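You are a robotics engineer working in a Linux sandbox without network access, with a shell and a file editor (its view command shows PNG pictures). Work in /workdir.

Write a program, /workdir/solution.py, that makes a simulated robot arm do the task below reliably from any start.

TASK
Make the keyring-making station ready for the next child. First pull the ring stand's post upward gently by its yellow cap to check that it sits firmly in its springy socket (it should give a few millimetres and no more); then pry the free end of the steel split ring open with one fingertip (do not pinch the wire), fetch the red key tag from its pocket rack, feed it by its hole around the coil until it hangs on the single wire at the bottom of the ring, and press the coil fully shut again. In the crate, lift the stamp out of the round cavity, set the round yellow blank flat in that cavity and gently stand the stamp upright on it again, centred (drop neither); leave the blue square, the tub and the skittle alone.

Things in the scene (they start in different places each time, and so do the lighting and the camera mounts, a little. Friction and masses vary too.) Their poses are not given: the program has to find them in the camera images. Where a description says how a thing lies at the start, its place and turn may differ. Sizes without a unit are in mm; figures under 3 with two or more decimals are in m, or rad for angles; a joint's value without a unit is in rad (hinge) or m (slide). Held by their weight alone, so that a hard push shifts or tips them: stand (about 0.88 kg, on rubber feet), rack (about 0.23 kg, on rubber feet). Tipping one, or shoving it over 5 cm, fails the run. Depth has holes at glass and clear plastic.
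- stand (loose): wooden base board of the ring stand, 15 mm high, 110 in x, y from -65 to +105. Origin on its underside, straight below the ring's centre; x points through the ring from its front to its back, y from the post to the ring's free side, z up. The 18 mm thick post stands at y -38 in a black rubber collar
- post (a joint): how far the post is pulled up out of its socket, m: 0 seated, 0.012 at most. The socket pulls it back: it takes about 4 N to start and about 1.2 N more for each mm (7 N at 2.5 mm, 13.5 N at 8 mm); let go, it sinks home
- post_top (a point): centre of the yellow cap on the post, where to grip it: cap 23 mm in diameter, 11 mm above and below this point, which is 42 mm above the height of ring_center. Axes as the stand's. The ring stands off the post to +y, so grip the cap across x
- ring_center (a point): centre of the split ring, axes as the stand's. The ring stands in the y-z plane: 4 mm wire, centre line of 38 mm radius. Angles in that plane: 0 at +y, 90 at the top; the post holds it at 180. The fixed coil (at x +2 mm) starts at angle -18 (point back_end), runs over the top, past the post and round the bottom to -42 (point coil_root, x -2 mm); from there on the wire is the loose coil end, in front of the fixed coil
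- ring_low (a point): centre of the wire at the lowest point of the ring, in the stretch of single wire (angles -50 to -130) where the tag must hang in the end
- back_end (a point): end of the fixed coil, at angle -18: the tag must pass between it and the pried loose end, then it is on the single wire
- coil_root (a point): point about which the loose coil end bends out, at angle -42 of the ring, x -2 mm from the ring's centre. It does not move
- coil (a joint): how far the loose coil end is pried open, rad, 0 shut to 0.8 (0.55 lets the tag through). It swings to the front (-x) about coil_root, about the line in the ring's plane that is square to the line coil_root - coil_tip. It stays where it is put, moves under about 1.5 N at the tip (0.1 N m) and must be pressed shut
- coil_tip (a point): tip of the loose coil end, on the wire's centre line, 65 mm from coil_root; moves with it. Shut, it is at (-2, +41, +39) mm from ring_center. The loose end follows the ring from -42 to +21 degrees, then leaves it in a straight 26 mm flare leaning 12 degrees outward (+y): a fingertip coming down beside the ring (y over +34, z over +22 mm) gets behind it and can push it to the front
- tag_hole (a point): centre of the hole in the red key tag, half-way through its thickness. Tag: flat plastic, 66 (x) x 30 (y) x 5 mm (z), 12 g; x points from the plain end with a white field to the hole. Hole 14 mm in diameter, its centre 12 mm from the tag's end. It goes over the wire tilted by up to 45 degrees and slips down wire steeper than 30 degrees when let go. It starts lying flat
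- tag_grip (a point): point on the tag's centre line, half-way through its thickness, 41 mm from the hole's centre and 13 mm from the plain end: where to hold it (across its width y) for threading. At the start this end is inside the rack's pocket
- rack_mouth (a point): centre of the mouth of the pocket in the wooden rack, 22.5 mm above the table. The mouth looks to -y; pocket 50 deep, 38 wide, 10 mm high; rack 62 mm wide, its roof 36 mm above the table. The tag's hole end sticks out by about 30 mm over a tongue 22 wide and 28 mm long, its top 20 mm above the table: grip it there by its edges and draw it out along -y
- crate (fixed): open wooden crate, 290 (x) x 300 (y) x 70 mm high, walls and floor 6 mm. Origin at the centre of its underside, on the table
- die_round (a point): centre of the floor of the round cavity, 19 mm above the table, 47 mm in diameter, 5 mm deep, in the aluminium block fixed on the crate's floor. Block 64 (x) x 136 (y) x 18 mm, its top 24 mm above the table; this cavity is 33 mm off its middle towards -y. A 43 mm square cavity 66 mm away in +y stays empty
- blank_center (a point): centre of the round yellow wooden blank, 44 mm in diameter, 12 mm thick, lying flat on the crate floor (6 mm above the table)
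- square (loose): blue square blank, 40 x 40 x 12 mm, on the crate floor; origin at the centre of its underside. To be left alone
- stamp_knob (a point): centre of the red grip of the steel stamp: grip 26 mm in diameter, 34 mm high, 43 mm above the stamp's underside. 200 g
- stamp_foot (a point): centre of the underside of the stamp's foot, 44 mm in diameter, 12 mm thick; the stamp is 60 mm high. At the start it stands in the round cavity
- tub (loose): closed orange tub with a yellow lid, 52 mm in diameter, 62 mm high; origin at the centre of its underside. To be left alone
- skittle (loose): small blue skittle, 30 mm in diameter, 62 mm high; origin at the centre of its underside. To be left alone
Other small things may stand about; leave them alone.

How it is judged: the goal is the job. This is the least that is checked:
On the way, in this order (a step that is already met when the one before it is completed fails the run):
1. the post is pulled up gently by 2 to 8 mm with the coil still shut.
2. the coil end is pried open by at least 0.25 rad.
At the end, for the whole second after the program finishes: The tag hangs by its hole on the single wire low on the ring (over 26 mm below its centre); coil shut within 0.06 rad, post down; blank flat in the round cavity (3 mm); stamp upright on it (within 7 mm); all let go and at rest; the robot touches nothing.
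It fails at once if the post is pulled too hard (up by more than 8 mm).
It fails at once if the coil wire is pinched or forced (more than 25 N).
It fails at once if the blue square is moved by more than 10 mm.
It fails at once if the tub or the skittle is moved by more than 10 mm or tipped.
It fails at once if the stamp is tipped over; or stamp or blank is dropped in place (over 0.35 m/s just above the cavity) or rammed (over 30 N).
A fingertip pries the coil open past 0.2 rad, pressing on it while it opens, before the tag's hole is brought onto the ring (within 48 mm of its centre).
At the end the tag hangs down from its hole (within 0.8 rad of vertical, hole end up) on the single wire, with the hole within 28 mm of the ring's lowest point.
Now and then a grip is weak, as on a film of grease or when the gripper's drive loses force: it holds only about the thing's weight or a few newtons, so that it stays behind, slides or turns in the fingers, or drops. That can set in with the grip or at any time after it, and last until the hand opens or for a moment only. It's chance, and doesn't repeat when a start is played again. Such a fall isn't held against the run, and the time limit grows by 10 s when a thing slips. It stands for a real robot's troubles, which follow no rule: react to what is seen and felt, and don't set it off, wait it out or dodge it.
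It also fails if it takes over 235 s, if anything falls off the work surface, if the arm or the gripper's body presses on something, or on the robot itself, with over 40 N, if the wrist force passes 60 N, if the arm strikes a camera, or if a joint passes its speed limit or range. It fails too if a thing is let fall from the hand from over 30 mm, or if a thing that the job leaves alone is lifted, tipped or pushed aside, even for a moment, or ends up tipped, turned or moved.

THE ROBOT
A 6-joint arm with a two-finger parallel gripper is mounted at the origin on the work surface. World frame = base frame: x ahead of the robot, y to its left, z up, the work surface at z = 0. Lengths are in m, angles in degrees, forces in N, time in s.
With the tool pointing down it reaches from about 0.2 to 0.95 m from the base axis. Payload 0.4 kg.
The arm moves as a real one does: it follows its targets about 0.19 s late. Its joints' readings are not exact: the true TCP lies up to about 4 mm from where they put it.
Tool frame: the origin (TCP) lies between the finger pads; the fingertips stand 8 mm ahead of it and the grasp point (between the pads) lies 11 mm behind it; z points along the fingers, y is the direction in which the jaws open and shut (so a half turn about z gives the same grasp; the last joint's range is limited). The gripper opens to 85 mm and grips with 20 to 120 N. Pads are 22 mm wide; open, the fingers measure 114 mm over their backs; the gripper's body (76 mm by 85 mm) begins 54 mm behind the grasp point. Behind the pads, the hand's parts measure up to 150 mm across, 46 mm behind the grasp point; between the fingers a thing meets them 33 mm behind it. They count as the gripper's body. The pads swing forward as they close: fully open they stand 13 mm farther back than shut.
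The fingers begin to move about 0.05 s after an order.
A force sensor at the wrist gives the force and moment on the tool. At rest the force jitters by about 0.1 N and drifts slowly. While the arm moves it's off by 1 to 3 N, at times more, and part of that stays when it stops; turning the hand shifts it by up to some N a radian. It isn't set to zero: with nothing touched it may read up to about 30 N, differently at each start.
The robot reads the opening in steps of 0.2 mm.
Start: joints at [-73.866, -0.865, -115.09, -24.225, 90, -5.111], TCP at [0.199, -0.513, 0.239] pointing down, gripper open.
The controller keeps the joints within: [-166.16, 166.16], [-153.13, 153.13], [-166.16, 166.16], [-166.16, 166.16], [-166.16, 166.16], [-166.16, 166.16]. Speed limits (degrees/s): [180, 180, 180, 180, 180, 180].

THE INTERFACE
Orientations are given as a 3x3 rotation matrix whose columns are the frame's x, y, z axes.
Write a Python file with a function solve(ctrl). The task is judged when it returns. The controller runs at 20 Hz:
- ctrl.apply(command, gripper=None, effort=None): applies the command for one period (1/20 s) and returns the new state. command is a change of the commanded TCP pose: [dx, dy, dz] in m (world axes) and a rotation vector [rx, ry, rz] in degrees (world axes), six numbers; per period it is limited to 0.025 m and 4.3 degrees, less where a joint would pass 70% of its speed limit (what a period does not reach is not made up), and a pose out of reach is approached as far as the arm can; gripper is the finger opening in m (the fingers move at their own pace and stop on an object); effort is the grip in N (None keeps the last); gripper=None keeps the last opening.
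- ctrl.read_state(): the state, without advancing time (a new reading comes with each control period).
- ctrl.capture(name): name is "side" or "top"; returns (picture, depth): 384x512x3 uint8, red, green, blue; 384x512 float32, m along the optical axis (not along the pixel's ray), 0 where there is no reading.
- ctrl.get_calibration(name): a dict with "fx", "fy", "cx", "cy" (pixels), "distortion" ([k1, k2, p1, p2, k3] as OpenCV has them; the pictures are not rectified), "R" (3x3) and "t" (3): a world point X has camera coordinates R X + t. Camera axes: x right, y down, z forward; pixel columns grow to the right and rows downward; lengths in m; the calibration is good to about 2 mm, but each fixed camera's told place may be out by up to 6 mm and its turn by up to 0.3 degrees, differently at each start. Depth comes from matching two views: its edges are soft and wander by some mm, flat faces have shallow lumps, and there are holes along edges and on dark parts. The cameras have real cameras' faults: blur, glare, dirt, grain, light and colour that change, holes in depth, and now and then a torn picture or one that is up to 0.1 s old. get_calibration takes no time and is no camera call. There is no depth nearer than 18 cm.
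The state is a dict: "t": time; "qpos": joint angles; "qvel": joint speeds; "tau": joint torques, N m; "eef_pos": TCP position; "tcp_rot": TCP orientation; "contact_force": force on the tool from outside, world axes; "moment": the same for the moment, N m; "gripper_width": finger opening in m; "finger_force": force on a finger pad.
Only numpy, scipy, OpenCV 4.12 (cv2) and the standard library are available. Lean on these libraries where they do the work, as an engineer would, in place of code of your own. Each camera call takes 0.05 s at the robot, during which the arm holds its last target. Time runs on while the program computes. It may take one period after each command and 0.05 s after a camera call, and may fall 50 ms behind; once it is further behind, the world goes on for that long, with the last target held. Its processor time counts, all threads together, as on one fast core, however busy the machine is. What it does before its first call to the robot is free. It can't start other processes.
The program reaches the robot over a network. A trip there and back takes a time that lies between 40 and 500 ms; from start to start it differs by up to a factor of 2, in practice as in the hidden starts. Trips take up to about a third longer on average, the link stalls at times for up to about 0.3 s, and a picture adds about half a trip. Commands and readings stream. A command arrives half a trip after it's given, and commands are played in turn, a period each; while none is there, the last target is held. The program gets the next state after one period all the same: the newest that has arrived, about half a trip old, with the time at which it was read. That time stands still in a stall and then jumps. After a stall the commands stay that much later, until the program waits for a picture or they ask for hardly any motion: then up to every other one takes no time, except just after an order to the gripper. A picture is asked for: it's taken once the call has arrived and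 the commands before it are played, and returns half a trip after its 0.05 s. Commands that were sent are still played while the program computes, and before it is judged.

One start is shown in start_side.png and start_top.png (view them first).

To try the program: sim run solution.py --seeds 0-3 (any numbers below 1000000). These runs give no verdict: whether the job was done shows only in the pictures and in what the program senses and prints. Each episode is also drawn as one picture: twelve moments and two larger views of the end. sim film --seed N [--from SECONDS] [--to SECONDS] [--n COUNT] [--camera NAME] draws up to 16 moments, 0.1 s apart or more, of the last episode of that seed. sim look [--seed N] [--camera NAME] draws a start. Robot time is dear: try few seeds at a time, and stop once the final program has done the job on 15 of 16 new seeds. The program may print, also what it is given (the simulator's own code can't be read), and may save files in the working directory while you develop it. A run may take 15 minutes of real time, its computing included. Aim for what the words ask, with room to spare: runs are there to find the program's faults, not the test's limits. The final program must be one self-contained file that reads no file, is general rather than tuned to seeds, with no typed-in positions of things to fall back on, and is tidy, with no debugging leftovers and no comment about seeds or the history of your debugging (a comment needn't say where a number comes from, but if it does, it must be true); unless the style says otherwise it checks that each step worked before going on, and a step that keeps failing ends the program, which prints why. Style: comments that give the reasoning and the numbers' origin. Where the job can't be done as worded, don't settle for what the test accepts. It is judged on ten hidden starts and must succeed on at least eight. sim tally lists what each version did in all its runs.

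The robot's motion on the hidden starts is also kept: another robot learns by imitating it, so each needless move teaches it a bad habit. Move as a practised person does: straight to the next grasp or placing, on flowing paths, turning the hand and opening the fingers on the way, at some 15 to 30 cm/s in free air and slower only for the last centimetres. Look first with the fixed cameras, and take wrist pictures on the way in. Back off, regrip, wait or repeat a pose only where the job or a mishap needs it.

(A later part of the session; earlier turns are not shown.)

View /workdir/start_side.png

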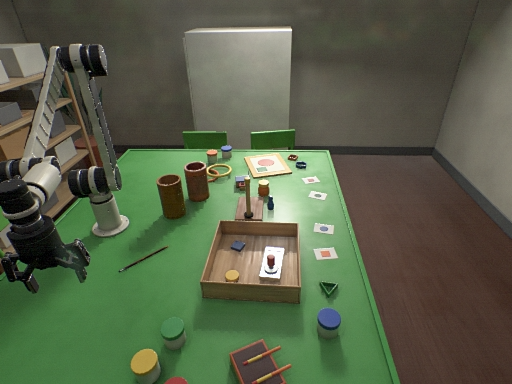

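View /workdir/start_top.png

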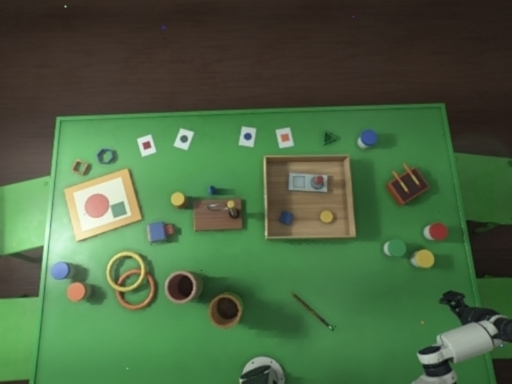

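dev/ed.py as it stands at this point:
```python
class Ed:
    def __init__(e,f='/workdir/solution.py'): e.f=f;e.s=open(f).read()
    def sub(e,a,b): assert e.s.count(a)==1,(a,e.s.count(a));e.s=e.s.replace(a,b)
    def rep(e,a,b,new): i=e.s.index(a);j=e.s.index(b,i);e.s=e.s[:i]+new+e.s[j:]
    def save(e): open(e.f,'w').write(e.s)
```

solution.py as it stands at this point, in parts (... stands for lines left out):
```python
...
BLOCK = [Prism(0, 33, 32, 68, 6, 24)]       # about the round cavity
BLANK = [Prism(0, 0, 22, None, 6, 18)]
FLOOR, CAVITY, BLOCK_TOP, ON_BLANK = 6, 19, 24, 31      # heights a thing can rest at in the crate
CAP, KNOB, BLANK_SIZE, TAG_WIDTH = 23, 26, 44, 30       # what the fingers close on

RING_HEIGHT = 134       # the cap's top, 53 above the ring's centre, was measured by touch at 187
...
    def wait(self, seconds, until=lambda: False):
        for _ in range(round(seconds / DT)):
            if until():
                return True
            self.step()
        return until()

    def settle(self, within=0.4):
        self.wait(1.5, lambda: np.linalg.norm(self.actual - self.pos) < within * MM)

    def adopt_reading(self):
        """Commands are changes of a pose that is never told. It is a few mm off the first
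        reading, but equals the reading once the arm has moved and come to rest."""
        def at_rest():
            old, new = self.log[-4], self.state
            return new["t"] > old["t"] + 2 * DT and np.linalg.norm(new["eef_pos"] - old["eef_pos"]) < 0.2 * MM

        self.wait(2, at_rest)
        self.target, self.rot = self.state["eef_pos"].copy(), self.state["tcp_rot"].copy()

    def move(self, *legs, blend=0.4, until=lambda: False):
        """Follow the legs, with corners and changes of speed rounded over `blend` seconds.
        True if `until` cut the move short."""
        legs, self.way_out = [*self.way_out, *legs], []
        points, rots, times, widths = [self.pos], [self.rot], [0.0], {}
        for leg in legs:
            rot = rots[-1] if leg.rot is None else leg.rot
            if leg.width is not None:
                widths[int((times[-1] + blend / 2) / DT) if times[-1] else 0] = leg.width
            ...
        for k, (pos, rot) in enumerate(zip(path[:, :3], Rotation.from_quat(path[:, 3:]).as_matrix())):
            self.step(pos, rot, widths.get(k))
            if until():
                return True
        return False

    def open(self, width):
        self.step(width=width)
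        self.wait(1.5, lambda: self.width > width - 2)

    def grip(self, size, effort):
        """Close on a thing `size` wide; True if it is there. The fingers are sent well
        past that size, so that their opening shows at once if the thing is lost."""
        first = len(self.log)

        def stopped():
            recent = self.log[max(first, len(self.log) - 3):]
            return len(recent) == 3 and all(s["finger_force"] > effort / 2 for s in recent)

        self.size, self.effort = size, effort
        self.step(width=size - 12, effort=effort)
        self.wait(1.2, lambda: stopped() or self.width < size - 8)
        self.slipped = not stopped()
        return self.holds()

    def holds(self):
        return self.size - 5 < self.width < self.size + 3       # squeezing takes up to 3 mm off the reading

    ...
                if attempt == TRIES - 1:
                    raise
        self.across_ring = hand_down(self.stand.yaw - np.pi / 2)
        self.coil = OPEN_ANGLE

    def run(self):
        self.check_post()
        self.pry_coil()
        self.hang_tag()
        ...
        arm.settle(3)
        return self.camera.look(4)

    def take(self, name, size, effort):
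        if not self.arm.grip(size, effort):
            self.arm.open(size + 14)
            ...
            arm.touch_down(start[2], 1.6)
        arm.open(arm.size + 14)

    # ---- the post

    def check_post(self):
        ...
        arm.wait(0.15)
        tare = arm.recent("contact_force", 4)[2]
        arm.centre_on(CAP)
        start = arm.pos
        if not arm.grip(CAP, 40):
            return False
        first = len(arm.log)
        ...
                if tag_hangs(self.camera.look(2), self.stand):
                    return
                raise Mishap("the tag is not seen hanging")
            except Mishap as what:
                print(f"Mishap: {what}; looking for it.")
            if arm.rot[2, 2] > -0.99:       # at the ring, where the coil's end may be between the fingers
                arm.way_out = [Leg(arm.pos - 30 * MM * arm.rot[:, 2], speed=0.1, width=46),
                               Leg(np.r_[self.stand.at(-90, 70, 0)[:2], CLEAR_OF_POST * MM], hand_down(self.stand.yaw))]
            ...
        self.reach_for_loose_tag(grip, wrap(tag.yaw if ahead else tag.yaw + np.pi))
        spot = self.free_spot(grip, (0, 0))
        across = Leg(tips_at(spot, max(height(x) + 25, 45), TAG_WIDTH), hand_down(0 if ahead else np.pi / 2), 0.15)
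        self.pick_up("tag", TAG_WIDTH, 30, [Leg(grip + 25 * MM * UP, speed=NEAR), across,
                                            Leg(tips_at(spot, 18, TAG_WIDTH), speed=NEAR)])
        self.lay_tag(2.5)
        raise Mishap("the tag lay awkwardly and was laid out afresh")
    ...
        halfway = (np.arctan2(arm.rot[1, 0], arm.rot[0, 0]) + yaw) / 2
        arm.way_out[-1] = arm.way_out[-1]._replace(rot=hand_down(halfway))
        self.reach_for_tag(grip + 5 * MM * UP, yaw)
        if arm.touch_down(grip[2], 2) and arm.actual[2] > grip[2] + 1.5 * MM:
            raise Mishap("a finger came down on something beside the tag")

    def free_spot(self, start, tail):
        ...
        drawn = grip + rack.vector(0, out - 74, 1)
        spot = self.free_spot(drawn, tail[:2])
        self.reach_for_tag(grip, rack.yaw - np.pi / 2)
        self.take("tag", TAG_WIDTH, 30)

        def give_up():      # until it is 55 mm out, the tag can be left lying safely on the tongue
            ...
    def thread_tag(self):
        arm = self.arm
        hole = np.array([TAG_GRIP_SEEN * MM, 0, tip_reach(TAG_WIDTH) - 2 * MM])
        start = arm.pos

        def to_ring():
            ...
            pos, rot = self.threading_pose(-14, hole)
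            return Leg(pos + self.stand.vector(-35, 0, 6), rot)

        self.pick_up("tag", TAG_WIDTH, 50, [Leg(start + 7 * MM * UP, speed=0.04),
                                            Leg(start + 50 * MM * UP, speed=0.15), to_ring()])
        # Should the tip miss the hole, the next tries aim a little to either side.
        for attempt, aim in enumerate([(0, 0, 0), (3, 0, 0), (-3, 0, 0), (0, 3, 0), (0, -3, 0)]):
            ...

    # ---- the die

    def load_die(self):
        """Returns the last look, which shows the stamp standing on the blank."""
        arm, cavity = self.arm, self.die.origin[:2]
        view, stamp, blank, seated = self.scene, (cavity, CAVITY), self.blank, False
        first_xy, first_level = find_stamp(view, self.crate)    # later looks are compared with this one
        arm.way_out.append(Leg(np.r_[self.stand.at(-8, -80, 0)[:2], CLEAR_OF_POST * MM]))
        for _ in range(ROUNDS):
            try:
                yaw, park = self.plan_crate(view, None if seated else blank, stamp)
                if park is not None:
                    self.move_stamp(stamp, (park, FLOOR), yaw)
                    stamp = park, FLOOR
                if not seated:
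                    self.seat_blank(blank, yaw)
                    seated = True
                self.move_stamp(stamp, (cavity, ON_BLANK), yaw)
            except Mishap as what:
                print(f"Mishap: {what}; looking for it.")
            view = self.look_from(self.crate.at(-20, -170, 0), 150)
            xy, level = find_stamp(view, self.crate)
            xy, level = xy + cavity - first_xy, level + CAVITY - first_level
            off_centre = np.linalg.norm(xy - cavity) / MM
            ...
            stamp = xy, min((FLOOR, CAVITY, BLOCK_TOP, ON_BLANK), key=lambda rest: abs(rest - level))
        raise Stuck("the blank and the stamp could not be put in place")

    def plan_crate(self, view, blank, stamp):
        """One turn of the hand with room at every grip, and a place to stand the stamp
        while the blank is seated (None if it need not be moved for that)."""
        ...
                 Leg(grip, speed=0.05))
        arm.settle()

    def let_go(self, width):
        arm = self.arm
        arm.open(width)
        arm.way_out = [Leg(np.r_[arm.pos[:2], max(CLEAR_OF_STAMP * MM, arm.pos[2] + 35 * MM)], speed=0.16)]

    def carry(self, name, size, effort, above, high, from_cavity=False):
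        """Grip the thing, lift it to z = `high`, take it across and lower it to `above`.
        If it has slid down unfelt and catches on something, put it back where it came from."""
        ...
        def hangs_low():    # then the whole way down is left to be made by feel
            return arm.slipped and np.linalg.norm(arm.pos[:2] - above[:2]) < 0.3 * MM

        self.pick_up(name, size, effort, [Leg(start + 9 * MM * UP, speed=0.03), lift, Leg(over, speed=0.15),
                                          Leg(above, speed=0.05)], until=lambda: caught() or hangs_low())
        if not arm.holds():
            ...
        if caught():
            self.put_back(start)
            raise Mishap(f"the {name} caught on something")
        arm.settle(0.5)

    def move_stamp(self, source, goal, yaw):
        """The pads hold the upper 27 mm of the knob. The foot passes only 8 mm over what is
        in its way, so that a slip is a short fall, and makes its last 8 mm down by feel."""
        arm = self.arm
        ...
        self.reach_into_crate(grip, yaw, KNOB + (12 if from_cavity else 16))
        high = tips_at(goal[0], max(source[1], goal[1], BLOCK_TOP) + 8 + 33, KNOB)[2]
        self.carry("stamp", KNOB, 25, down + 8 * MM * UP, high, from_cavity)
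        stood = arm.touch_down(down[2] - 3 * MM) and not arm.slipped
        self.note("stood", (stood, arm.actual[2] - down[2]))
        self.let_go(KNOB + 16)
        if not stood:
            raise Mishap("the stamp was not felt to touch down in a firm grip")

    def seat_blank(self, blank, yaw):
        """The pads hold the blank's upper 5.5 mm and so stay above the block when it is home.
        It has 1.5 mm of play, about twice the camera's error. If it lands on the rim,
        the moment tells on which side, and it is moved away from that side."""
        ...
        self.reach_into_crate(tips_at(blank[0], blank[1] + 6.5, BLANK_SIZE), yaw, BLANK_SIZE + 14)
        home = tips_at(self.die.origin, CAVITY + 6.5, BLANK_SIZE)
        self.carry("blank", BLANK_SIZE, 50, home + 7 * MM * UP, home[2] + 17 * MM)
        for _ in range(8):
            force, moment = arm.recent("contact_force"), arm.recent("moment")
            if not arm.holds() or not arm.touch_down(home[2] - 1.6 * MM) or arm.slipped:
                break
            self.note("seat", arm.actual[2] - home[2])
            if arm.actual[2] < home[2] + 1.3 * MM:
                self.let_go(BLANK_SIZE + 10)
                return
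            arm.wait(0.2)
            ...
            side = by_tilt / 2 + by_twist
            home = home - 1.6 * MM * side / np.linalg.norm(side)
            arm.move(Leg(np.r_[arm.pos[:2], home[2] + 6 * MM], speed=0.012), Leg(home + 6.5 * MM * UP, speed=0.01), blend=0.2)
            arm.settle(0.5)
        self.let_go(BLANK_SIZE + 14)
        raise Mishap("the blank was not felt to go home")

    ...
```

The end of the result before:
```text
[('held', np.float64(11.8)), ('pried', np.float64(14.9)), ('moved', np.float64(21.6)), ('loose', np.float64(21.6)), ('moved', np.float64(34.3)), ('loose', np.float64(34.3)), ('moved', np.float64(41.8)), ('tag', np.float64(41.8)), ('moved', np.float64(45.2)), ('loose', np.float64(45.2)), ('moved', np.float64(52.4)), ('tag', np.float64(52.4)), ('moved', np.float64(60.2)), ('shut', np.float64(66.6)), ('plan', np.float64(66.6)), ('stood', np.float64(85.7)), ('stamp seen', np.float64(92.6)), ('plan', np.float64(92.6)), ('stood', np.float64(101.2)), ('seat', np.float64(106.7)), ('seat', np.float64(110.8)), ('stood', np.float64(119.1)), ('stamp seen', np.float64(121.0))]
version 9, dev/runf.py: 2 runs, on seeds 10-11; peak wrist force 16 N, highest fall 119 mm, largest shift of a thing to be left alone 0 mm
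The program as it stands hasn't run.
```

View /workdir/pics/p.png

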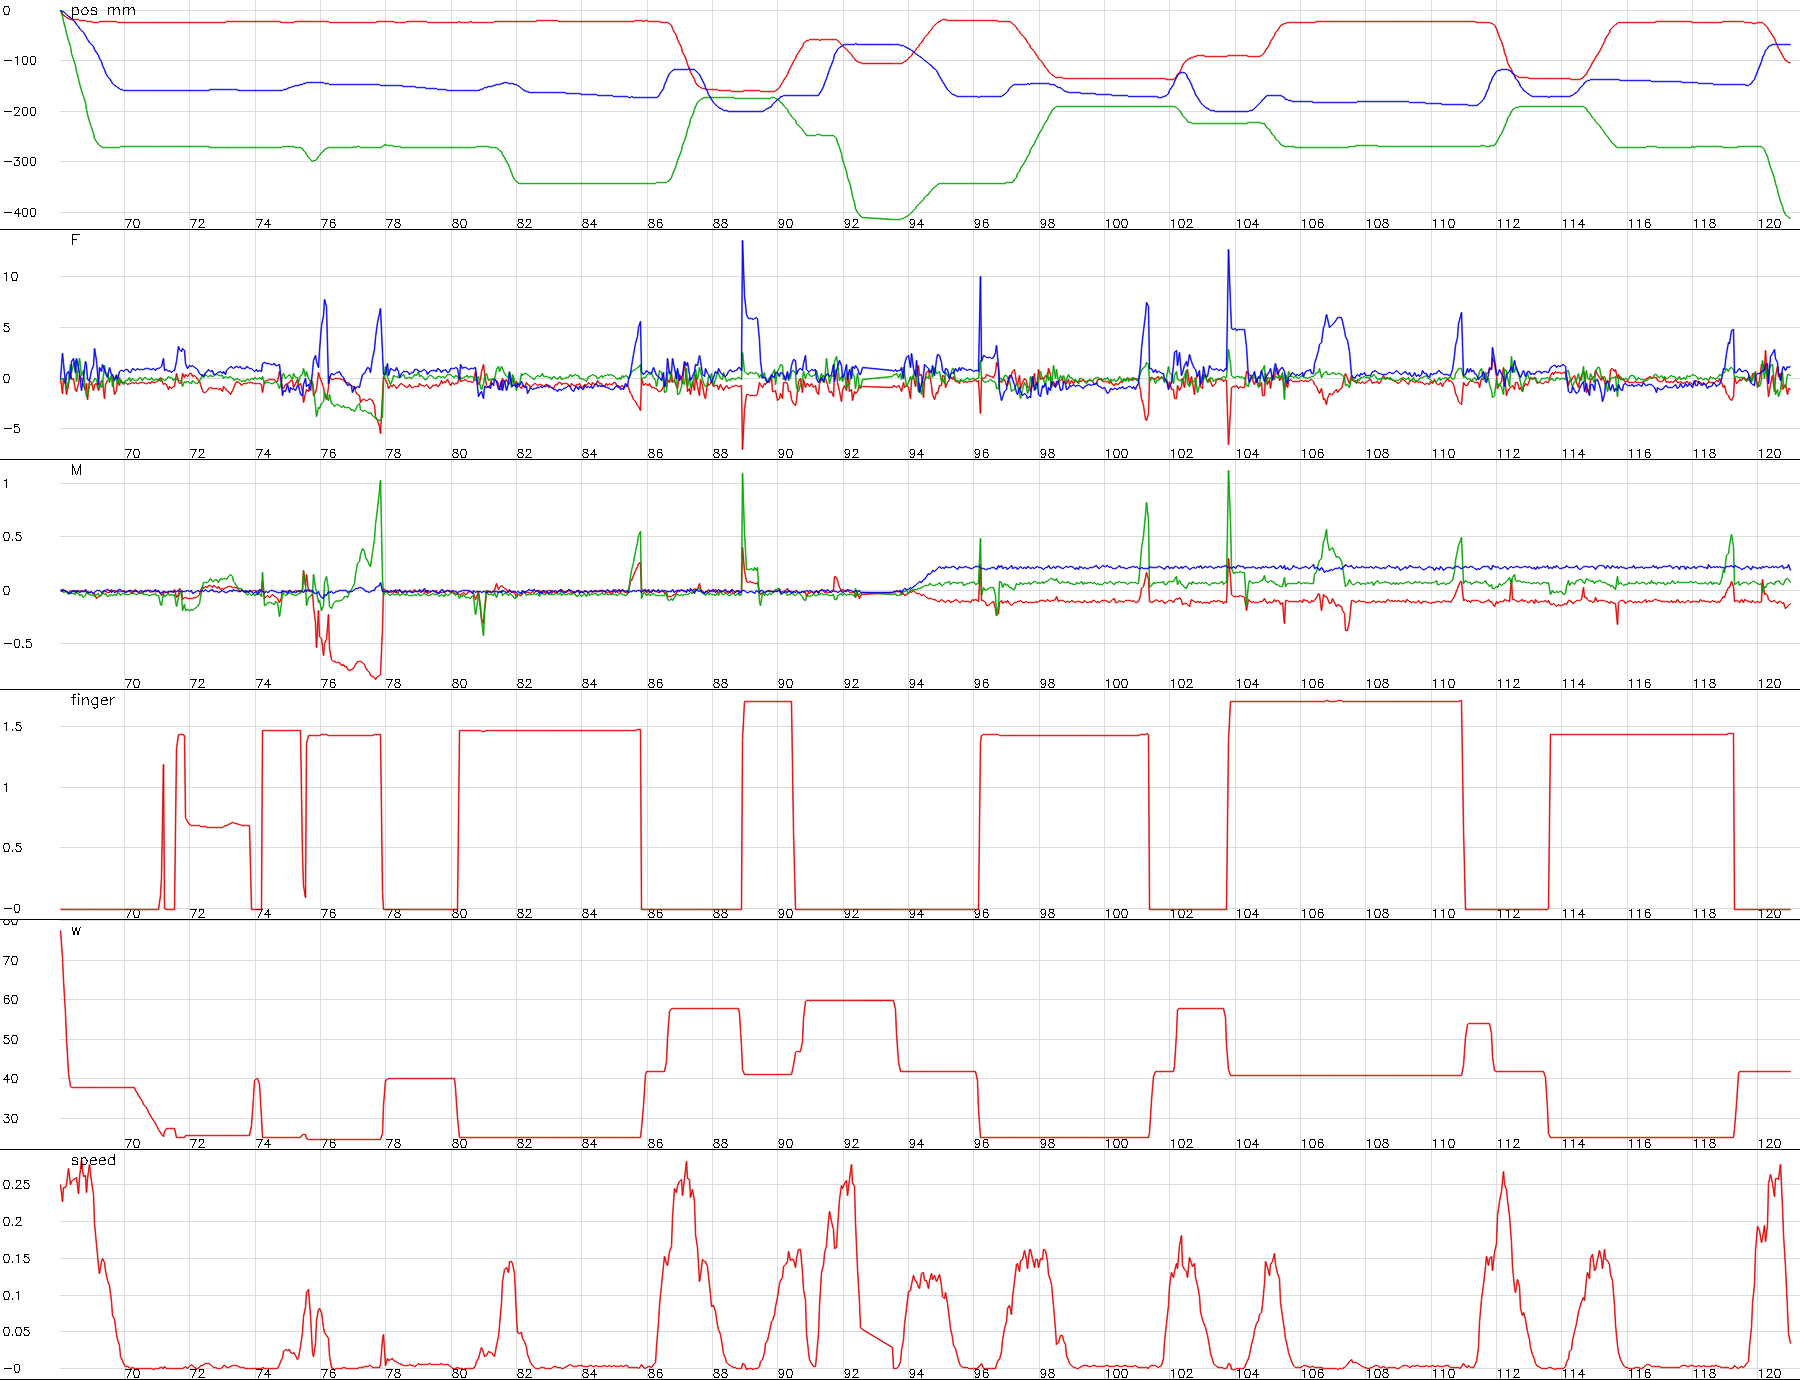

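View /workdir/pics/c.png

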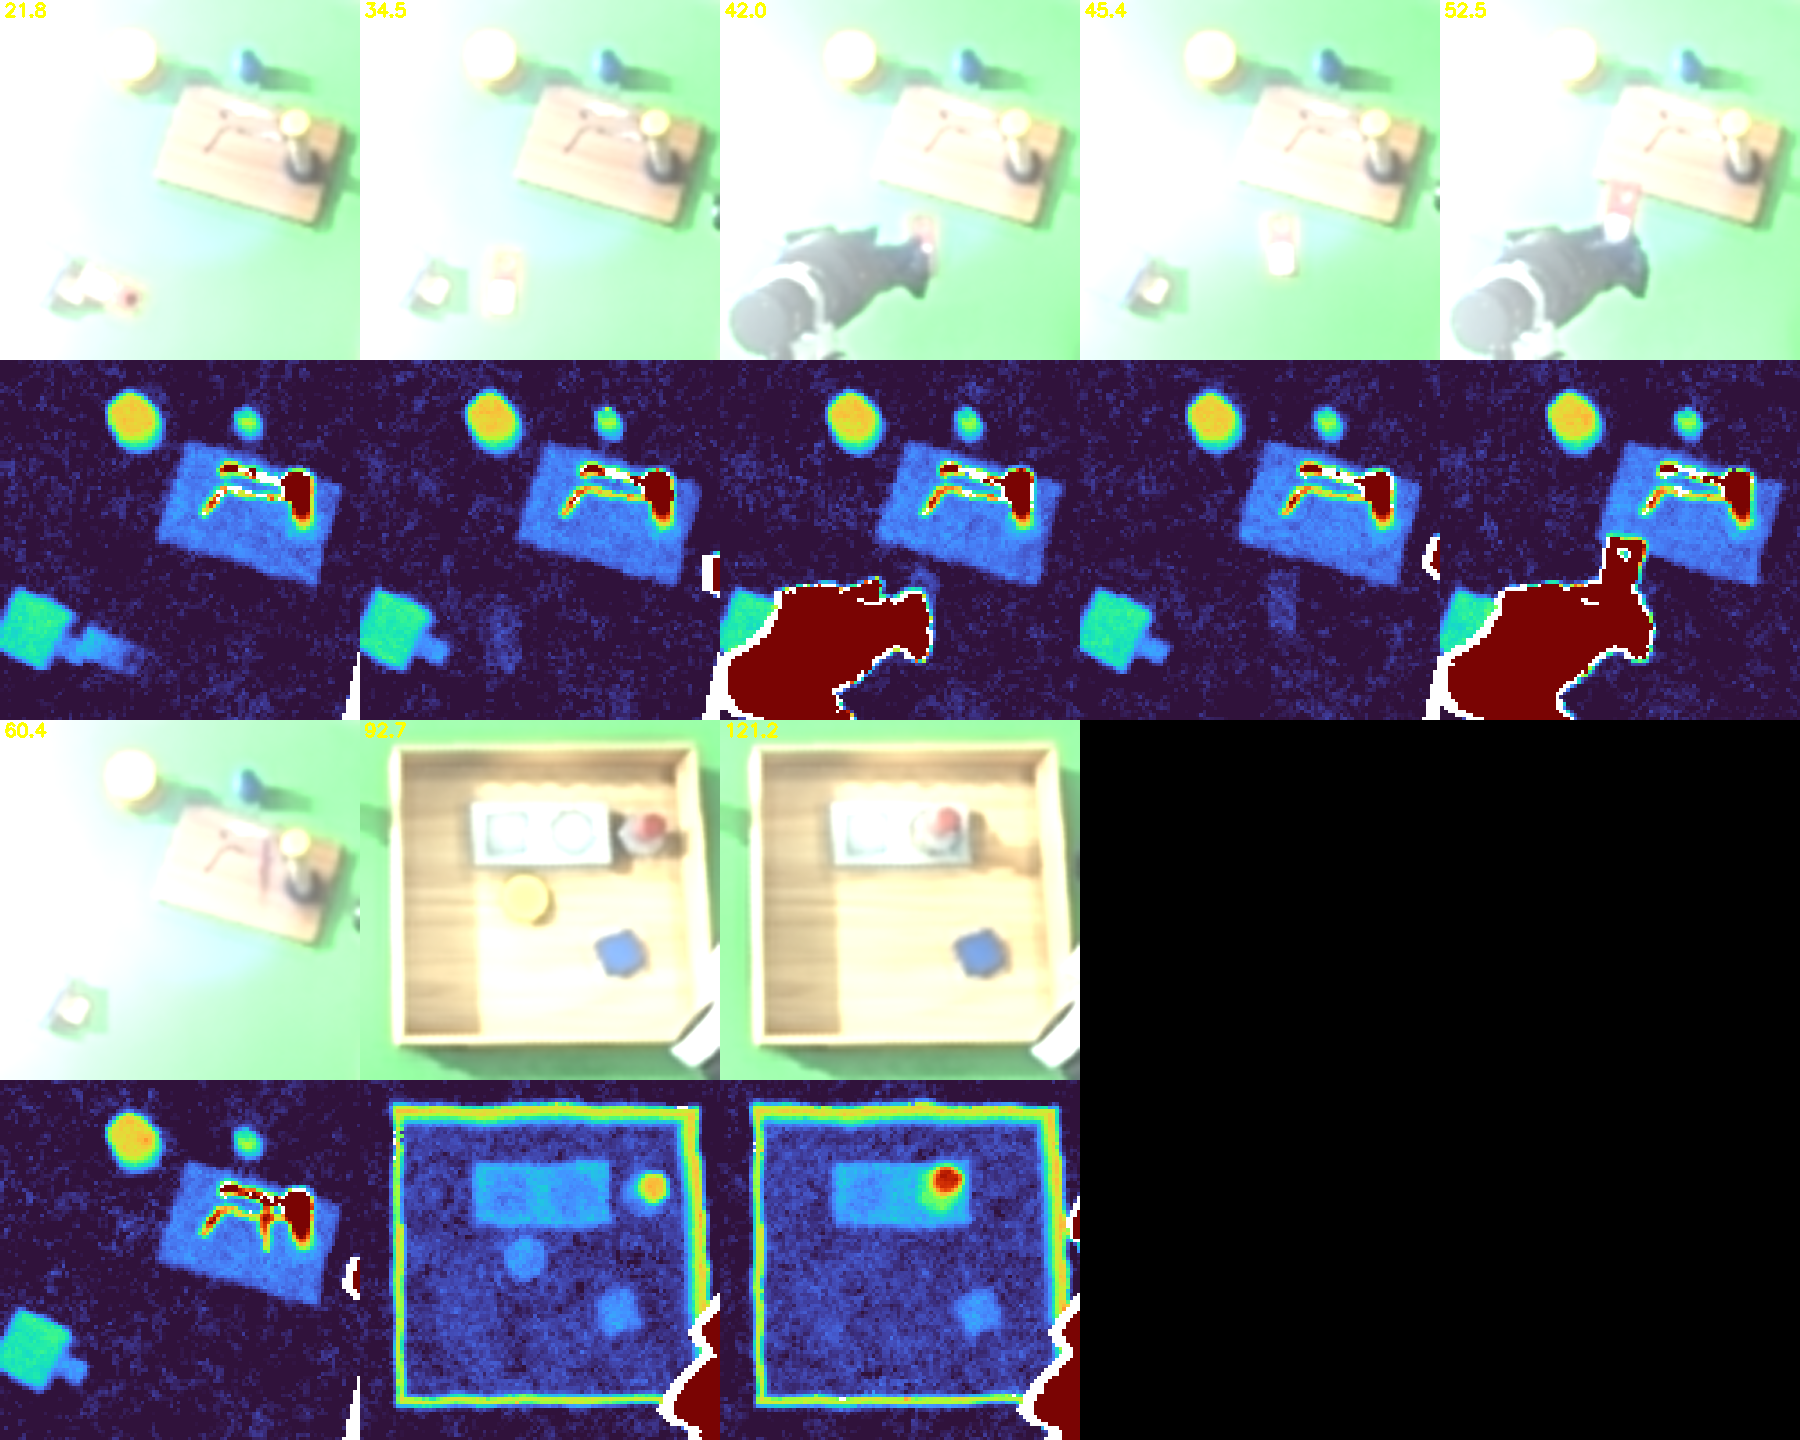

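```bash
cd /workdir/dev && cat > e23.py <<'E'
from ed import Ed
e=Ed()
e.rep('''    def load_die(self):''','''            except Mishap as what:
                print(f"Mishap: {what}; looking for it.")
            view = self.look_from(self.crate.at''','''    def load_die(self):
        """Returns the last look, which shows the stamp standing on the blank.
        A thing's place is given as (x and y, height of its underside)."""
        arm, cavity = self.arm, self.die.origin[:2]
        view, stamp, blank, seated = self.scene, (cavity, CAVITY), self.blank, False
        first_xy, first_level = find_stamp(view, self.crate)    # later looks are compared with this one
        arm.way_out.append(Leg(np.r_[self.stand.at(-8, -80, 0)[:2], CLEAR_OF_POST * MM]))
        for _ in range(ROUNDS):
            solid = view.near(self.crate.origin, 260) & (view.smooth > 13) & (abs(view.z - 60) < 47)
            self.in_the_way = view.points[solid & ~(view.near(stamp[0], 30) & (view.z > stamp[1] + 8))]
            try:
                if not seated:
                    yaw, park = self.plan_crate(blank, stamp)
                    if park is not None:
                        self.move_stamp(stamp, park, yaw)
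                        stamp = park
                    self.seat_blank(blank, yaw)
                    seated = True
                self.move_stamp(stamp, (cavity, ON_BLANK), yaw)
''')
e.rep('''    def plan_crate(''','''    def let_go''','''    def room(self, place, hold, yaw):
        """The least gap round the open hand when it is about to grip what stands at `place`."""
        (xy, level), points = place, self.in_the_way
        others = (np.linalg.norm(points[:, :2] - xy, axis=1) > 29 * MM) & (points[:, 2] > (level + 10) * MM)
        return hand_gap(points[others], xy, level + hold.tips, yaw, hold.opening)

    def roomy_yaw(self, room):
        """The turn of the hand that has most `room`, up to an ample 12 mm, for the least turning."""
        start = self.stand.yaw - np.pi / 2
        return start + max(np.radians(np.arange(-45, 121, 15)), key=lambda t: min(room(start + t), 12) - 2 * abs(t))

    def plan_crate(self, blank, stamp):
        """The turn of the hand for the blank, and where the stamp is to stand meanwhile (None: where it is)."""
        cavity = self.die.origin[:2]

        def room(yaw):
            return min(self.room(blank, BLANK_HOLD, yaw), self.room((cavity, CAVITY), BLANK_HOLD, yaw))

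        def to_stamp(spot, yaw):
            """The gap between a stamp at `spot` and the hand that carries the blank."""
            knob = np.array([[*spot, (FLOOR + 60) * MM]])
            return min(hand_gap(knob, p, 12, yaw, BLANK_HOLD.opening) for p in np.linspace(blank[0], cavity, 6)) - 22

        yaw = self.roomy_yaw(room)
        if stamp[1] == FLOOR:
            turned = self.roomy_yaw(lambda yaw: min(room(yaw), to_stamp(stamp[0], yaw)))
            if to_stamp(stamp[0], turned) > 3 and room(turned) >= min(room(yaw), 3):
                return turned, None
        spots = self.crate.at([(x, y, 0) for x in range(-108, 109, 6) for y in range(-114, 115, 6)])[:, :2]
        foot_room = cKDTree(self.in_the_way[:, :2]).query(spots)[0] / MM - 22
        way = np.linalg.norm(spots - cavity, axis=1) / MM
        # The nearest spot with room; 1 mm of room, up to 12, is worth 15 mm of way.
        best, least = None, np.inf
        for k in np.argsort(way):
            if foot_room[k] > 4 and way[k] - 15 * min(foot_room[k], 12) < least:
                gap = min(foot_room[k], to_stamp(spots[k], yaw), self.room((spots[k], FLOOR), STAMP_HOLD, yaw), 12)
                if way[k] - 15 * gap < least:
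                    best, least = spots[k], way[k] - 15 * gap
        if best is None:
            raise Stuck("the crate has no room to stand the stamp in")
        self.note("plan", (np.degrees(yaw), room(yaw), least, *self.die.local(np.r_[best, 0])[:2]))
        return yaw, (best, FLOOR)

    def reach_into_crate(self, place, hold, yaw):
        """Where room is short, as it may be for a thing that has fallen, the last stretch is made by feel."""
        arm, grip = self.arm, hold.at(*place)
        tight = self.room(place, hold, yaw) < 2
        start = arm.way_out[-1].pos if arm.way_out else arm.pos
        over = max(CLEAR_OF_STAMP * MM, grip[2] + 30 * MM, (start[2] + grip[2]) / 2)
        last = [Leg(grip + 25 * MM * UP, speed=0.1)] if tight else [Leg(grip + 16 * MM * UP, speed=0.16),
                                                                    Leg(grip, speed=0.05)]
        arm.move(Leg(np.r_[grip[:2], over], hand_down(yaw), width=hold.opening), *last)
        arm.settle()
        if tight and not arm.feel_down_to(grip[2]):
            raise Mishap(f"a finger came down on something beside the {hold.name}")

''')
e.rep('''    def carry(''','''        start = arm.pos
        top, over''','''    def carry(self, hold, above, high, from_cavity=False):
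        """Grip the thing, lift it to z = `high`, take it across and lower it to `above`.
        If it has slid down unfelt and catches on something, put it back where it came from."""
        arm = self.arm
        tare = arm.recent("moment")
        if from_cavity:     # the stamp there marks the cavity's centre for the arm
            arm.centre_on(hold.size)
''')
e.rep('''        self.pick_up(name, size, effort, [Leg(start + 9''','''        arm.settle(0.5)

    def move_stamp''','''        self.pick_up(hold, [Leg(start + 9 * MM * UP, speed=0.03), lift, Leg(over, speed=0.15), Leg(above, speed=0.05)],
                     until=lambda: caught() or hangs_low())
        if not arm.holds():
            self.let_go(hold.opening)
            raise Mishap(f"the {hold.name} slipped out of the fingers")
        if caught():
            self.put_back(hold, start)
            raise Mishap(f"the {hold.name} caught on something")
''')
e.rep('''        """The pads hold the upper 27 mm of the knob.''','''        stood = arm.touch''','''        """The foot passes only 8 mm over what is in its way, so that a slip
        is a short fall, and makes its last 8 mm down by feel."""
        arm, down = self.arm, STAMP_HOLD.at(*goal)

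        def room(yaw):
            return min(self.room(source, STAMP_HOLD, yaw), self.room(goal, STAMP_HOLD, yaw))

        self.reach_into_crate(source, STAMP_HOLD, yaw if room(yaw) > 4 else self.roomy_yaw(room))
        high = STAMP_HOLD.at(goal[0], max(source[1], goal[1], BLOCK_TOP) + 8)[2]
        self.carry(STAMP_HOLD, down + 8 * MM * UP, high, from_cavity=source[1] == CAVITY)
''')
e.sub("        self.let_go(KNOB + 16)\n","        self.let_go(STAMP_HOLD.opening)\n")
e.rep('''        """The pads hold the blank's upper''','''        for _ in range(8):''','''        """The blank has 1.5 mm of play, about twice the camera's error. If it lands on
        the rim, the moment tells on which side, and it is moved away from that side."""
        arm, home = self.arm, BLANK_HOLD.at(self.die.origin, CAVITY)
        self.reach_into_crate(blank, BLANK_HOLD, yaw)
        self.carry(BLANK_HOLD, home + 7 * MM * UP, home[2] + 17 * MM)
''')
e.sub("self.let_go(BLANK_SIZE + 10)","self.let_go(BLANK_HOLD.size + 10)")
e.sub("self.let_go(BLANK_SIZE + 14)","self.let_go(BLANK_HOLD.opening)")
e.rep('''    def take(self, name''','''    # ---- the post''','''    def take(self, hold):
        if not self.arm.grip(hold.size, hold.effort):
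            self.arm.open(hold.opening)
            raise Mishap(f"the fingers did not find the {hold.name}")

    def pick_up(self, hold, legs, until=lambda: False):
        """Grip what is between the fingers and carry it along `legs`, unless it is lost on
        the way or `until` cuts the move short. If the grip gives way at lift-off, the
        thing is still in its place, so it is gripped anew there."""
        arm, start = self.arm, self.arm.pos

        def gave_way():
            return arm.slipped and np.linalg.norm(arm.actual - start) < 14 * MM

        for _ in range(TRIES):
            self.take(hold)
            arm.move(*legs, blend=0.35, until=lambda: gave_way() or not arm.holds() or until())
            if not gave_way():
                return
            print(f"The grip on the {hold.name} gave way at lift-off; gripping it anew.")
            self.put_back(hold, start)
            if not arm.feel_down_to(start[2]):
                break
        raise Mishap(f"the {hold.name} would not come up")

    def put_back(self, hold, start):
        """Go back over `start`, lower whatever is still held by feel, and open the fingers."""
        arm = self.arm
        arm.move(Leg(np.r_[start[:2], arm.pos[2]], speed=0.08), blend=0.2)
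        arm.settle(1)
        if arm.holds():
            arm.touch_down(start[2], 1.6)
        arm.open(hold.opening)

''')
e.sub('''                return True
        return False


# ------------------------------------------------------------------ the job
''','''                return True
        return False

    def feel_down_to(self, z):
        """Lower the open fingers to `z`; False if one comes down on something well before."""
        return not self.touch_down(z, 2) or self.actual[2] < z + 1.5 * MM


# ------------------------------------------------------------------ the job

class Hold(namedtuple("Hold", "name size opening effort tips")):
    """A way to grip a thing: its size between the pads, the fingers' opening beforehand,
    the force, and the height of the fingertips above its underside."""

    def at(self, xy, level):
        return tips_at(xy, level + self.tips, self.size)


# The wire and the rim of the hole may pull at the tag with a long lever, so it is held hard for threading.
TAG_HOLD = Hold("tag", 30, 42, 50, 1)
TAG_DRAW = Hold("tag", 30, 42, 30, -2)      # fingertips below the tag meet the table first and tell its height
STAMP_HOLD = Hold("stamp", 26, 40, 25, 33)  # by the upper 27 mm of the knob
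BLANK_HOLD = Hold("blank", 44, 58, 50, 6.5)     # the fingertips stay above the block when it is home
''')
e.sub('''        if arm.touch_down(grip[2], 2) and arm.actual[2] > grip[2] + 1.5 * MM:
            raise Mishap("a finger came down on something beside the tag")''','''        if not arm.feel_down_to(grip[2]):
            raise Mishap("a finger came down on something beside the tag")''')
e.sub('''self.pick_up("tag", TAG_WIDTH, 30, [Leg(grip + 25 * MM * UP, speed=NEAR), across,
                                            Leg(tips_at(spot, 18, TAG_WIDTH), speed=NEAR)])''',
'''self.pick_up(TAG_DRAW, [Leg(grip + 25 * MM * UP, speed=NEAR), across,
                                Leg(tips_at(spot, 18, TAG_WIDTH), speed=NEAR)])''')
e.sub('''self.take("tag", TAG_WIDTH, 30)''','self.take(TAG_DRAW)')
e.sub('''self.pick_up("tag", TAG_WIDTH, 50, [Leg(start + 7 * MM * UP, speed=0.04),
                                            Leg(start + 50 * MM * UP, speed=0.15), to_ring()])''',
'''self.pick_up(TAG_HOLD, [Leg(start + 7 * MM * UP, speed=0.04), Leg(start + 50 * MM * UP, speed=0.15), to_ring()])''')
e.sub('''CAP, KNOB, BLANK_SIZE, TAG_WIDTH = 23, 26, 44, 30       # what the fingers close on''','''CAP, TAG_WIDTH = 23, 30''')
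e.sub('''        self.coil = OPEN_ANGLE

    def run''','''        self.coil = OPEN_ANGLE
        self.in_the_way = None      # points of all that stands in and round the crate, the stamp apart

    def run''')
e.save()
E
python3 e23.py; sed -n '/^# -* the job/,$p' ../solution.py | sed -n '1,75p;/# ---- the tag/,/# ---- the die/p'
```

```text
# ------------------------------------------------------------------ the job

class Hold(namedtuple("Hold", "name size opening effort tips")):
    """A way to grip a thing: its size between the pads, the fingers' opening beforehand,
    the force, and the height of the fingertips above its underside."""

    def at(self, xy, level):
        return tips_at(xy, level + self.tips, self.size)


# The wire and the rim of the hole may pull at the tag with a long lever, so it is held hard for threading.
TAG_HOLD = Hold("tag", 30, 42, 50, 1)
TAG_DRAW = Hold("tag", 30, 42, 30, -2)      # fingertips below the tag meet the table first and tell its height
STAMP_HOLD = Hold("stamp", 26, 40, 25, 33)  # by the upper 27 mm of the knob
BLANK_HOLD = Hold("blank", 44, 58, 50, 6.5)     # the fingertips stay above the block when it is home

# The tag's way along the wire, by distance from the tip, worked out on a model of tag,
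# ring, hand and arm. Pitch (hole end up) keeps the tag near square to the leaning wire
# and the hand clear of the tip; more of it would swing the wrist down to the height of
# tall things on the table. At the fixed coil's end the hole is drawn back so that the rim
# passes midway through the gap. Then the tag rolls with the ring and swings outward,
# which lowers it towards the way it will hang.
THREADING = np.array([
    # along, pitch, roll, swing, hole off the wire in x and y
    (0, 26, 8, 0, 0, 0),
    (26, 26, 8, 0, 0, 0.5),
    (40, 26, 8, 0, -0.3, 0),
    (49, 26, 8, 0, -2, -0.7),
    (56, 26, 8, 0, -2.5, -1),
    (61, 23, 18, -16, -1.5, -0.3),
    (69, 15, 31, -40, -0.7, -0.3),
    (82, 4, 45, -49, 0, 0)])
PAST_GAP, THREADED = THREADING[4, 0], THREADING[-1, 0]
TAG_GRIP = 44       # from the hole to the pads: the farthest at which they stay nearly whole on the tag
# Where the hole is then seen: the hand's place as the camera has it differs a little when tilted.
TAG_GRIP_SEEN = 40
PAD_Y = 42          # a 22 mm pad here covers the flare and passes the fixed coil
CLEAR_OF_POST = 215     # TCP height for crossing the stand
CLEAR_OF_STAMP = 100    # TCP height for crossing the crate: the parked stamp is 66 high, and corners are cut


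class Job:
    def __init__(self, ctrl):
        self.arm, self.camera = Arm(ctrl), Camera(ctrl, "top")
        for attempt in range(TRIES):
            self.scene = self.camera.look(6)
            try:
                self.stand, self.rack = find_stand(self.scene), find_rack(self.scene)
                self.crate = find_crate(self.scene)
                self.die = find_die(self.scene, self.crate)
                self.blank = find_blank(self.scene, self.crate)
                break
            except Stuck:
                if attempt == TRIES - 1:
                    raise
        self.across_ring = hand_down(self.stand.yaw - np.pi / 2)
        self.coil = OPEN_ANGLE
        self.in_the_way = None      # points of all that stands in and round the crate, the stamp apart

    def run(self):
        self.check_post()
        self.pry_coil()
        self.hang_tag()
        self.shut_coil()
        view = self.load_die()
        if not tag_hangs(view, self.stand):
            raise Stuck("the tag is no longer seen on the ring")

    def look_from(self, xy, height):
        """Rise, take the arm out of the camera's way, and look."""
        arm = self.arm
        start = arm.way_out[-1].pos if arm.way_out else arm.pos
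        arm.move(Leg(np.r_[start[:2], max(start[2], height * MM)]), Leg(np.r_[xy[:2], height * MM]))
        arm.settle(3)
        return self.camera.look(4)
    # ---- the tag

    def hang_tag(self):
        arm, view = self.arm, None
        for _ in range(ROUNDS):
            try:
                self.fetch_tag(view)
                self.thread_tag()
                if tag_hangs(self.camera.look(2), self.stand):
                    return
                raise Mishap("the tag is not seen hanging")
            except Mishap as what:
                print(f"Mishap: {what}; looking for it.")
            if arm.rot[2, 2] > -0.99:       # at the ring, where the coil's end may be between the fingers
                arm.way_out = [Leg(arm.pos - 30 * MM * arm.rot[:, 2], speed=0.1, width=46),
                               Leg(np.r_[self.stand.at(-90, 70, 0)[:2], CLEAR_OF_POST * MM], hand_down(self.stand.yaw))]
            view = self.look_from(self.stand.at(-70, -180, 0), CLEAR_OF_POST)
            self.refit_stand(view)
            arm.way_out = [Leg(np.r_[self.stand.at(-70, 85, 0)[:2], CLEAR_OF_POST * MM])]
            if tag_hangs(view, self.stand):
                return
        raise Stuck("the tag could not be brought onto the ring")

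    def fetch_tag(self, view):
        """End with the open fingers about the tag's plain end. `view` is a fresh look after a mishap."""
        out = 30 if view is None else tag_in_rack(view, self.scene, self.rack)
        if out is not None:
            self.draw_tag(out)
            return
        found = find_loose_tag(view, self.scene, self.stand)
        if found is None:
            raise Stuck("the tag is neither in its rack, low on the ring, nor lying near the stand")
        tag, slope = found
        base = tag.origin[2] / MM
        flat = abs(slope) < 4.5 and min(abs(base), abs(base - 15)) < 3.5
        if flat:
            base = 0 if base < 7 else 15        # on the table or on the stand's board
        x, y, _ = np.moveaxis(tag.local(view.points), -1, 0)
        others = view.near(tag.origin, 150) & (view.smooth > base + 8) & ((abs(x + 21) > 38) | (abs(y) > 20))
        points = np.vstack([view.points[others], self.stand.at(wire_line(self.coil)),
                            self.stand.at(ring_arc(-18, 250, 2))])
        # The last joint cannot point the hand's x axis back at the robot.
        ahead = abs(wrap(tag.yaw - np.arctan2(tag.origin[1], tag.origin[0]) / 2)) < np.radians(135)
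        self.note("loose", (*tag.origin, np.degrees(tag.yaw), slope, flat, ahead))
        if flat and ahead and hand_gap(points, tag.at(-TAG_GRIP, 0, 0), base, tag.yaw, 44) > 2:
            self.reach_for_loose_tag(tips_at(tag.at(-TAG_GRIP, 0, 0), base + 1.2, TAG_WIDTH), tag.yaw)
            return

        # It lies awkwardly: pick it up wherever there is room and lay it out afresh.
        def height(x):
            return base + 1.2 if flat else max(base + slope * (x + 21) / 36, 1.2)

        gap, x = max((min(hand_gap(points, tag.at(x, 0, 0), height(x), tag.yaw, 44), 8) - abs(x + 21) / 10, x)
                     for x in range(-48, 7, 6))
        if gap < -3:
            raise Stuck("the tag has fallen where the fingers cannot reach it")
        grip = tips_at(tag.at(x, 0, 0), height(x), TAG_WIDTH)
        self.reach_for_loose_tag(grip, wrap(tag.yaw if ahead else tag.yaw + np.pi))
        spot = self.free_spot(grip, (0, 0))
        across = Leg(tips_at(spot, max(height(x) + 25, 45), TAG_WIDTH), hand_down(0 if ahead else np.pi / 2), 0.15)
        self.pick_up(TAG_DRAW, [Leg(grip + 25 * MM * UP, speed=NEAR), across,
                                Leg(tips_at(spot, 18, TAG_WIDTH), speed=NEAR)])
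        self.lay_tag(2.5)
        raise Mishap("the tag lay awkwardly and was laid out afresh")

    def reach_for_tag(self, grip, yaw):
        arm = self.arm
        start = arm.way_out[-1].pos
        arm.move(Leg(np.r_[(start[:2] + 3 * grip[:2]) / 4, start[2] - 15 * MM], hand_down(yaw), width=TAG_WIDTH + 12),
                 Leg(grip + 70 * MM * UP), Leg(grip + 18 * MM * UP, speed=0.18), Leg(grip, speed=0.05))
        arm.settle()

    def reach_for_loose_tag(self, grip, yaw):
        """A fallen tag's place is less sure, so the last stretch is made by feel."""
        arm = self.arm
        # Half of the turn is made beforehand, so that it never takes the way round that the last joint forbids.
        halfway = (np.arctan2(arm.rot[1, 0], arm.rot[0, 0]) + yaw) / 2
        arm.way_out[-1] = arm.way_out[-1]._replace(rot=hand_down(halfway))
        self.reach_for_tag(grip + 5 * MM * UP, yaw)
        if not arm.feel_down_to(grip[2]):
            raise Mishap("a finger came down on something beside the tag")

    def free_spot(self, start, tail):
        """Bare table near `start` and on the way to the ring, with room for the hand
        there and `tail` from there: 48 mm from low things, 80 mm from tall ones."""
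        view = self.scene
        spots = start[:2] + np.mgrid[-22:23, -22:23].reshape(2, -1).T * 10 * MM
        short = np.zeros(len(spots))
        for height, room in ((6, 48), (45, 80)):
            things = cKDTree(view.points[view.near(start, 380) & (view.smooth > height)][:, :2])
            for place in (spots, spots + tail):
                short = np.maximum(short, room * MM - things.query(place)[0])
        way = np.linalg.norm(spots - start[:2], axis=1) + np.linalg.norm(spots - self.stand.at(-130, 38, 0)[:2], axis=1) / 2
        return spots[np.argmin(way + 10 * short)]

    def lay_tag(self, lead):
        """Lower the held tag onto the table by feel and let go. Returns the fingertips' height there."""
        arm, table = self.arm, tip_reach(TAG_WIDTH)
        arm.settle(1)
        if arm.holds():
            arm.touch_down(table - 2.5 * MM, lead)
        height, slipped = (arm.actual[2] - table) / MM, arm.slipped
        arm.open(TAG_WIDTH + 10)
        if slipped:
            raise Mishap("the tag slipped in the fingers")
        return height

    def draw_tag(self, out):
        """Draw the tag, which sticks out by `out`, from the rack by its hole end, lay it on
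        the table and take it again by its plain end. The fingertips reach 2 mm below
        the tag, so that they meet the table first and tell its height."""
        arm, rack = self.arm, self.rack
        grip = tips_at(rack.at(0, 13 - out, 0), 18, TAG_WIDTH)
        tail = rack.vector(0, TAG_GRIP - 1, 0)
        drawn = grip + rack.vector(0, out - 74, 1)
        spot = self.free_spot(drawn, tail[:2])
        self.reach_for_tag(grip, rack.yaw - np.pi / 2)
        self.take(TAG_DRAW)

        def give_up():      # until it is 55 mm out, the tag can be left lying safely on the tongue
            return not arm.holds() or (arm.slipped and np.linalg.norm(arm.pos - grip) < (55 - out) * MM)

        if arm.move(Leg(grip + rack.vector(0, -5, 1), speed=0.04), Leg(drawn, speed=0.08),
                    Leg(drawn + rack.vector(0, -4, 8), speed=0.08), Leg(tips_at(spot, 28, TAG_WIDTH), speed=0.16),
                    Leg(tips_at(spot, 3, TAG_WIDTH), speed=NEAR), until=give_up):
            arm.open(TAG_WIDTH + 12)
            raise Mishap("the tag slipped in the fingers")
        height = self.lay_tag(1.3)
        self.note("touch", height)
        if abs(height) < 2:
            arm.error[2] -= (height - 0.3) * MM     # the squeezing fingers' tips dip by about 0.3 mm
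        again = tips_at(spot, 0.8, TAG_WIDTH) + tail
        arm.move(Leg(arm.pos + rack.vector(0, 6, 3), speed=0.05), Leg(again + rack.vector(0, -6, 2.5), speed=0.09),
                 Leg(again, speed=0.03), blend=0.3)
        arm.settle()

    def threading_pose(self, distance, hole):
        """The hand's pose with the hole, which is at `hole` in the hand, `distance` along the wire."""
        pitch, roll, swing, x, y = (np.interp(distance, THREADING[:, 0], c) for c in THREADING.T[1:])
        tag = Rotation.from_euler("XYZ", [-roll, -pitch, swing], degrees=True).as_matrix()
        rot = self.stand.rot @ tag @ hand_down(0)
        return self.stand.at(along_wire(wire_line(self.coil), distance) + tag @ [x, y, 0]) - rot @ hole, rot

    def thread_tag(self):
        arm = self.arm
        hole = np.array([TAG_GRIP_SEEN * MM, 0, tip_reach(TAG_WIDTH) - 2 * MM])
        start = arm.pos

        def to_ring():
            """Short of the tip the camera sees the tag, the wire and the stand's board at once."""
            pos, rot = self.threading_pose(-14, hole)
            return Leg(pos + self.stand.vector(-35, 0, 6), rot)

        self.pick_up(TAG_HOLD, [Leg(start + 7 * MM * UP, speed=0.04), Leg(start + 50 * MM * UP, speed=0.15), to_ring()])
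        # Should the tip miss the hole, the next tries aim a little to either side.
        for attempt, aim in enumerate([(0, 0, 0), (3, 0, 0), (-3, 0, 0), (0, 3, 0), (0, -3, 0)]):
            if attempt:
                arm.move(to_ring()._replace(speed=NEAR))
            if not arm.holds():
                raise Mishap("the tag slipped out of the fingers")
            arm.settle()
            view = self.camera.look(4)
            self.refit_stand(view)
            shift = held_tag_shift(view, Frame(arm.actual + arm.rot @ hole, arm.rot @ hand_down(0)))
            self.note("tag", (np.nan if shift is None else shift, coil_angle(view, self.stand) or np.nan))
            arm.slipped = False     # the look has caught up with any slip so far,
            arm.step()              # but a grip that is still slack needs renewing
            if shift is None or arm.slipped:
                break
            if attempt:     # the last try may have pushed the coil's end
                self.coil = max(coil_angle(view, self.stand) or self.coil, OPEN_ANGLE)
            if self.feed(hole + [shift * MM, 0, 0], arm.rot @ aim * MM):
                arm.open(46)
                arm.move(Leg(arm.pos - 25 * MM * arm.rot[:, 2], speed=0.08))
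                return
            print("The tag did not run along the wire; backing out for another try.")
        # A tag that has turned in the fingers may hang 55 mm below them.
        spot = self.free_spot(start, (0, 0))
        arm.move(Leg(tips_at(spot, 95, TAG_WIDTH), hand_down(self.stand.yaw), 0.2),
                 Leg(tips_at(spot, 58, TAG_WIDTH), speed=NEAR), until=lambda: not arm.holds())
        self.lay_tag(2.5)
        raise Mishap("the tag did not sit right in the fingers")

    def feed(self, hole, offset):
        """Take the hole over the tip and round to the single wire, and rest its rim there.
        If that fails, back out the same way and return False."""
        arm = self.arm
        moment, force = arm.recent("moment"), arm.recent("contact_force")

        def leg(distance, speed):
            pos, rot = self.threading_pose(distance, hole)
            return Leg(pos + offset, rot, speed)

        arm.move(leg(-20, NEAR), leg(-9, 0.02), blend=0.3)
        distance = -9
        while distance < THREADED and np.linalg.norm(arm.recent("contact_force") - force) < 6:
            if not arm.holds():
                raise Mishap("the tag slipped out of the fingers")
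            if arm.slipped and distance < 10:       # farther on, the wire itself guides the hole
                break
            speed = np.interp(distance, [0, 8, 42, 50, 62], [12, 22, 22, 11, 14])
            # Up to the gap the hand does not turn, so that a rub on either wire is felt: give way to it.
            side = arm.side_force(moment, 2) if distance < PAST_GAP + 2 else np.zeros(3)
            if np.linalg.norm(side) > 0.4:
                offset = offset + side / np.linalg.norm(side) * 4 * MM * DT
                speed /= 2
            distance = min(distance + speed * DT, THREADED)
            arm.step(*leg(distance, 0)[:2])
        self.note("fed", (distance, *offset))
        if distance == THREADED:
            # Feeling the rim come to rest on the wire proves that the wire is through the hole.
            arm.settle(1)
            moment, along = arm.recent("moment"), arm.rot[:, 0]
            start = arm.pos

            def rests():
                return arm.side_force(moment, 2) @ along > 0.35

            if arm.slipped:     # then there is no telling by feel; the look that follows will show
                return True
            if arm.move(Leg(start - 2.5 * MM * along, speed=0.015), Leg(start - 9 * MM * along, speed=0.005),
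                        blend=0.1, until=rests) or arm.wait(0.4, rests):
                self.note("rests", (start - arm.actual) @ along)
                return True
        arm.move(*[leg(d, 0.02) for d in np.arange(distance, -15, -2)], blend=0.2)
        return False

    # ---- the die
```

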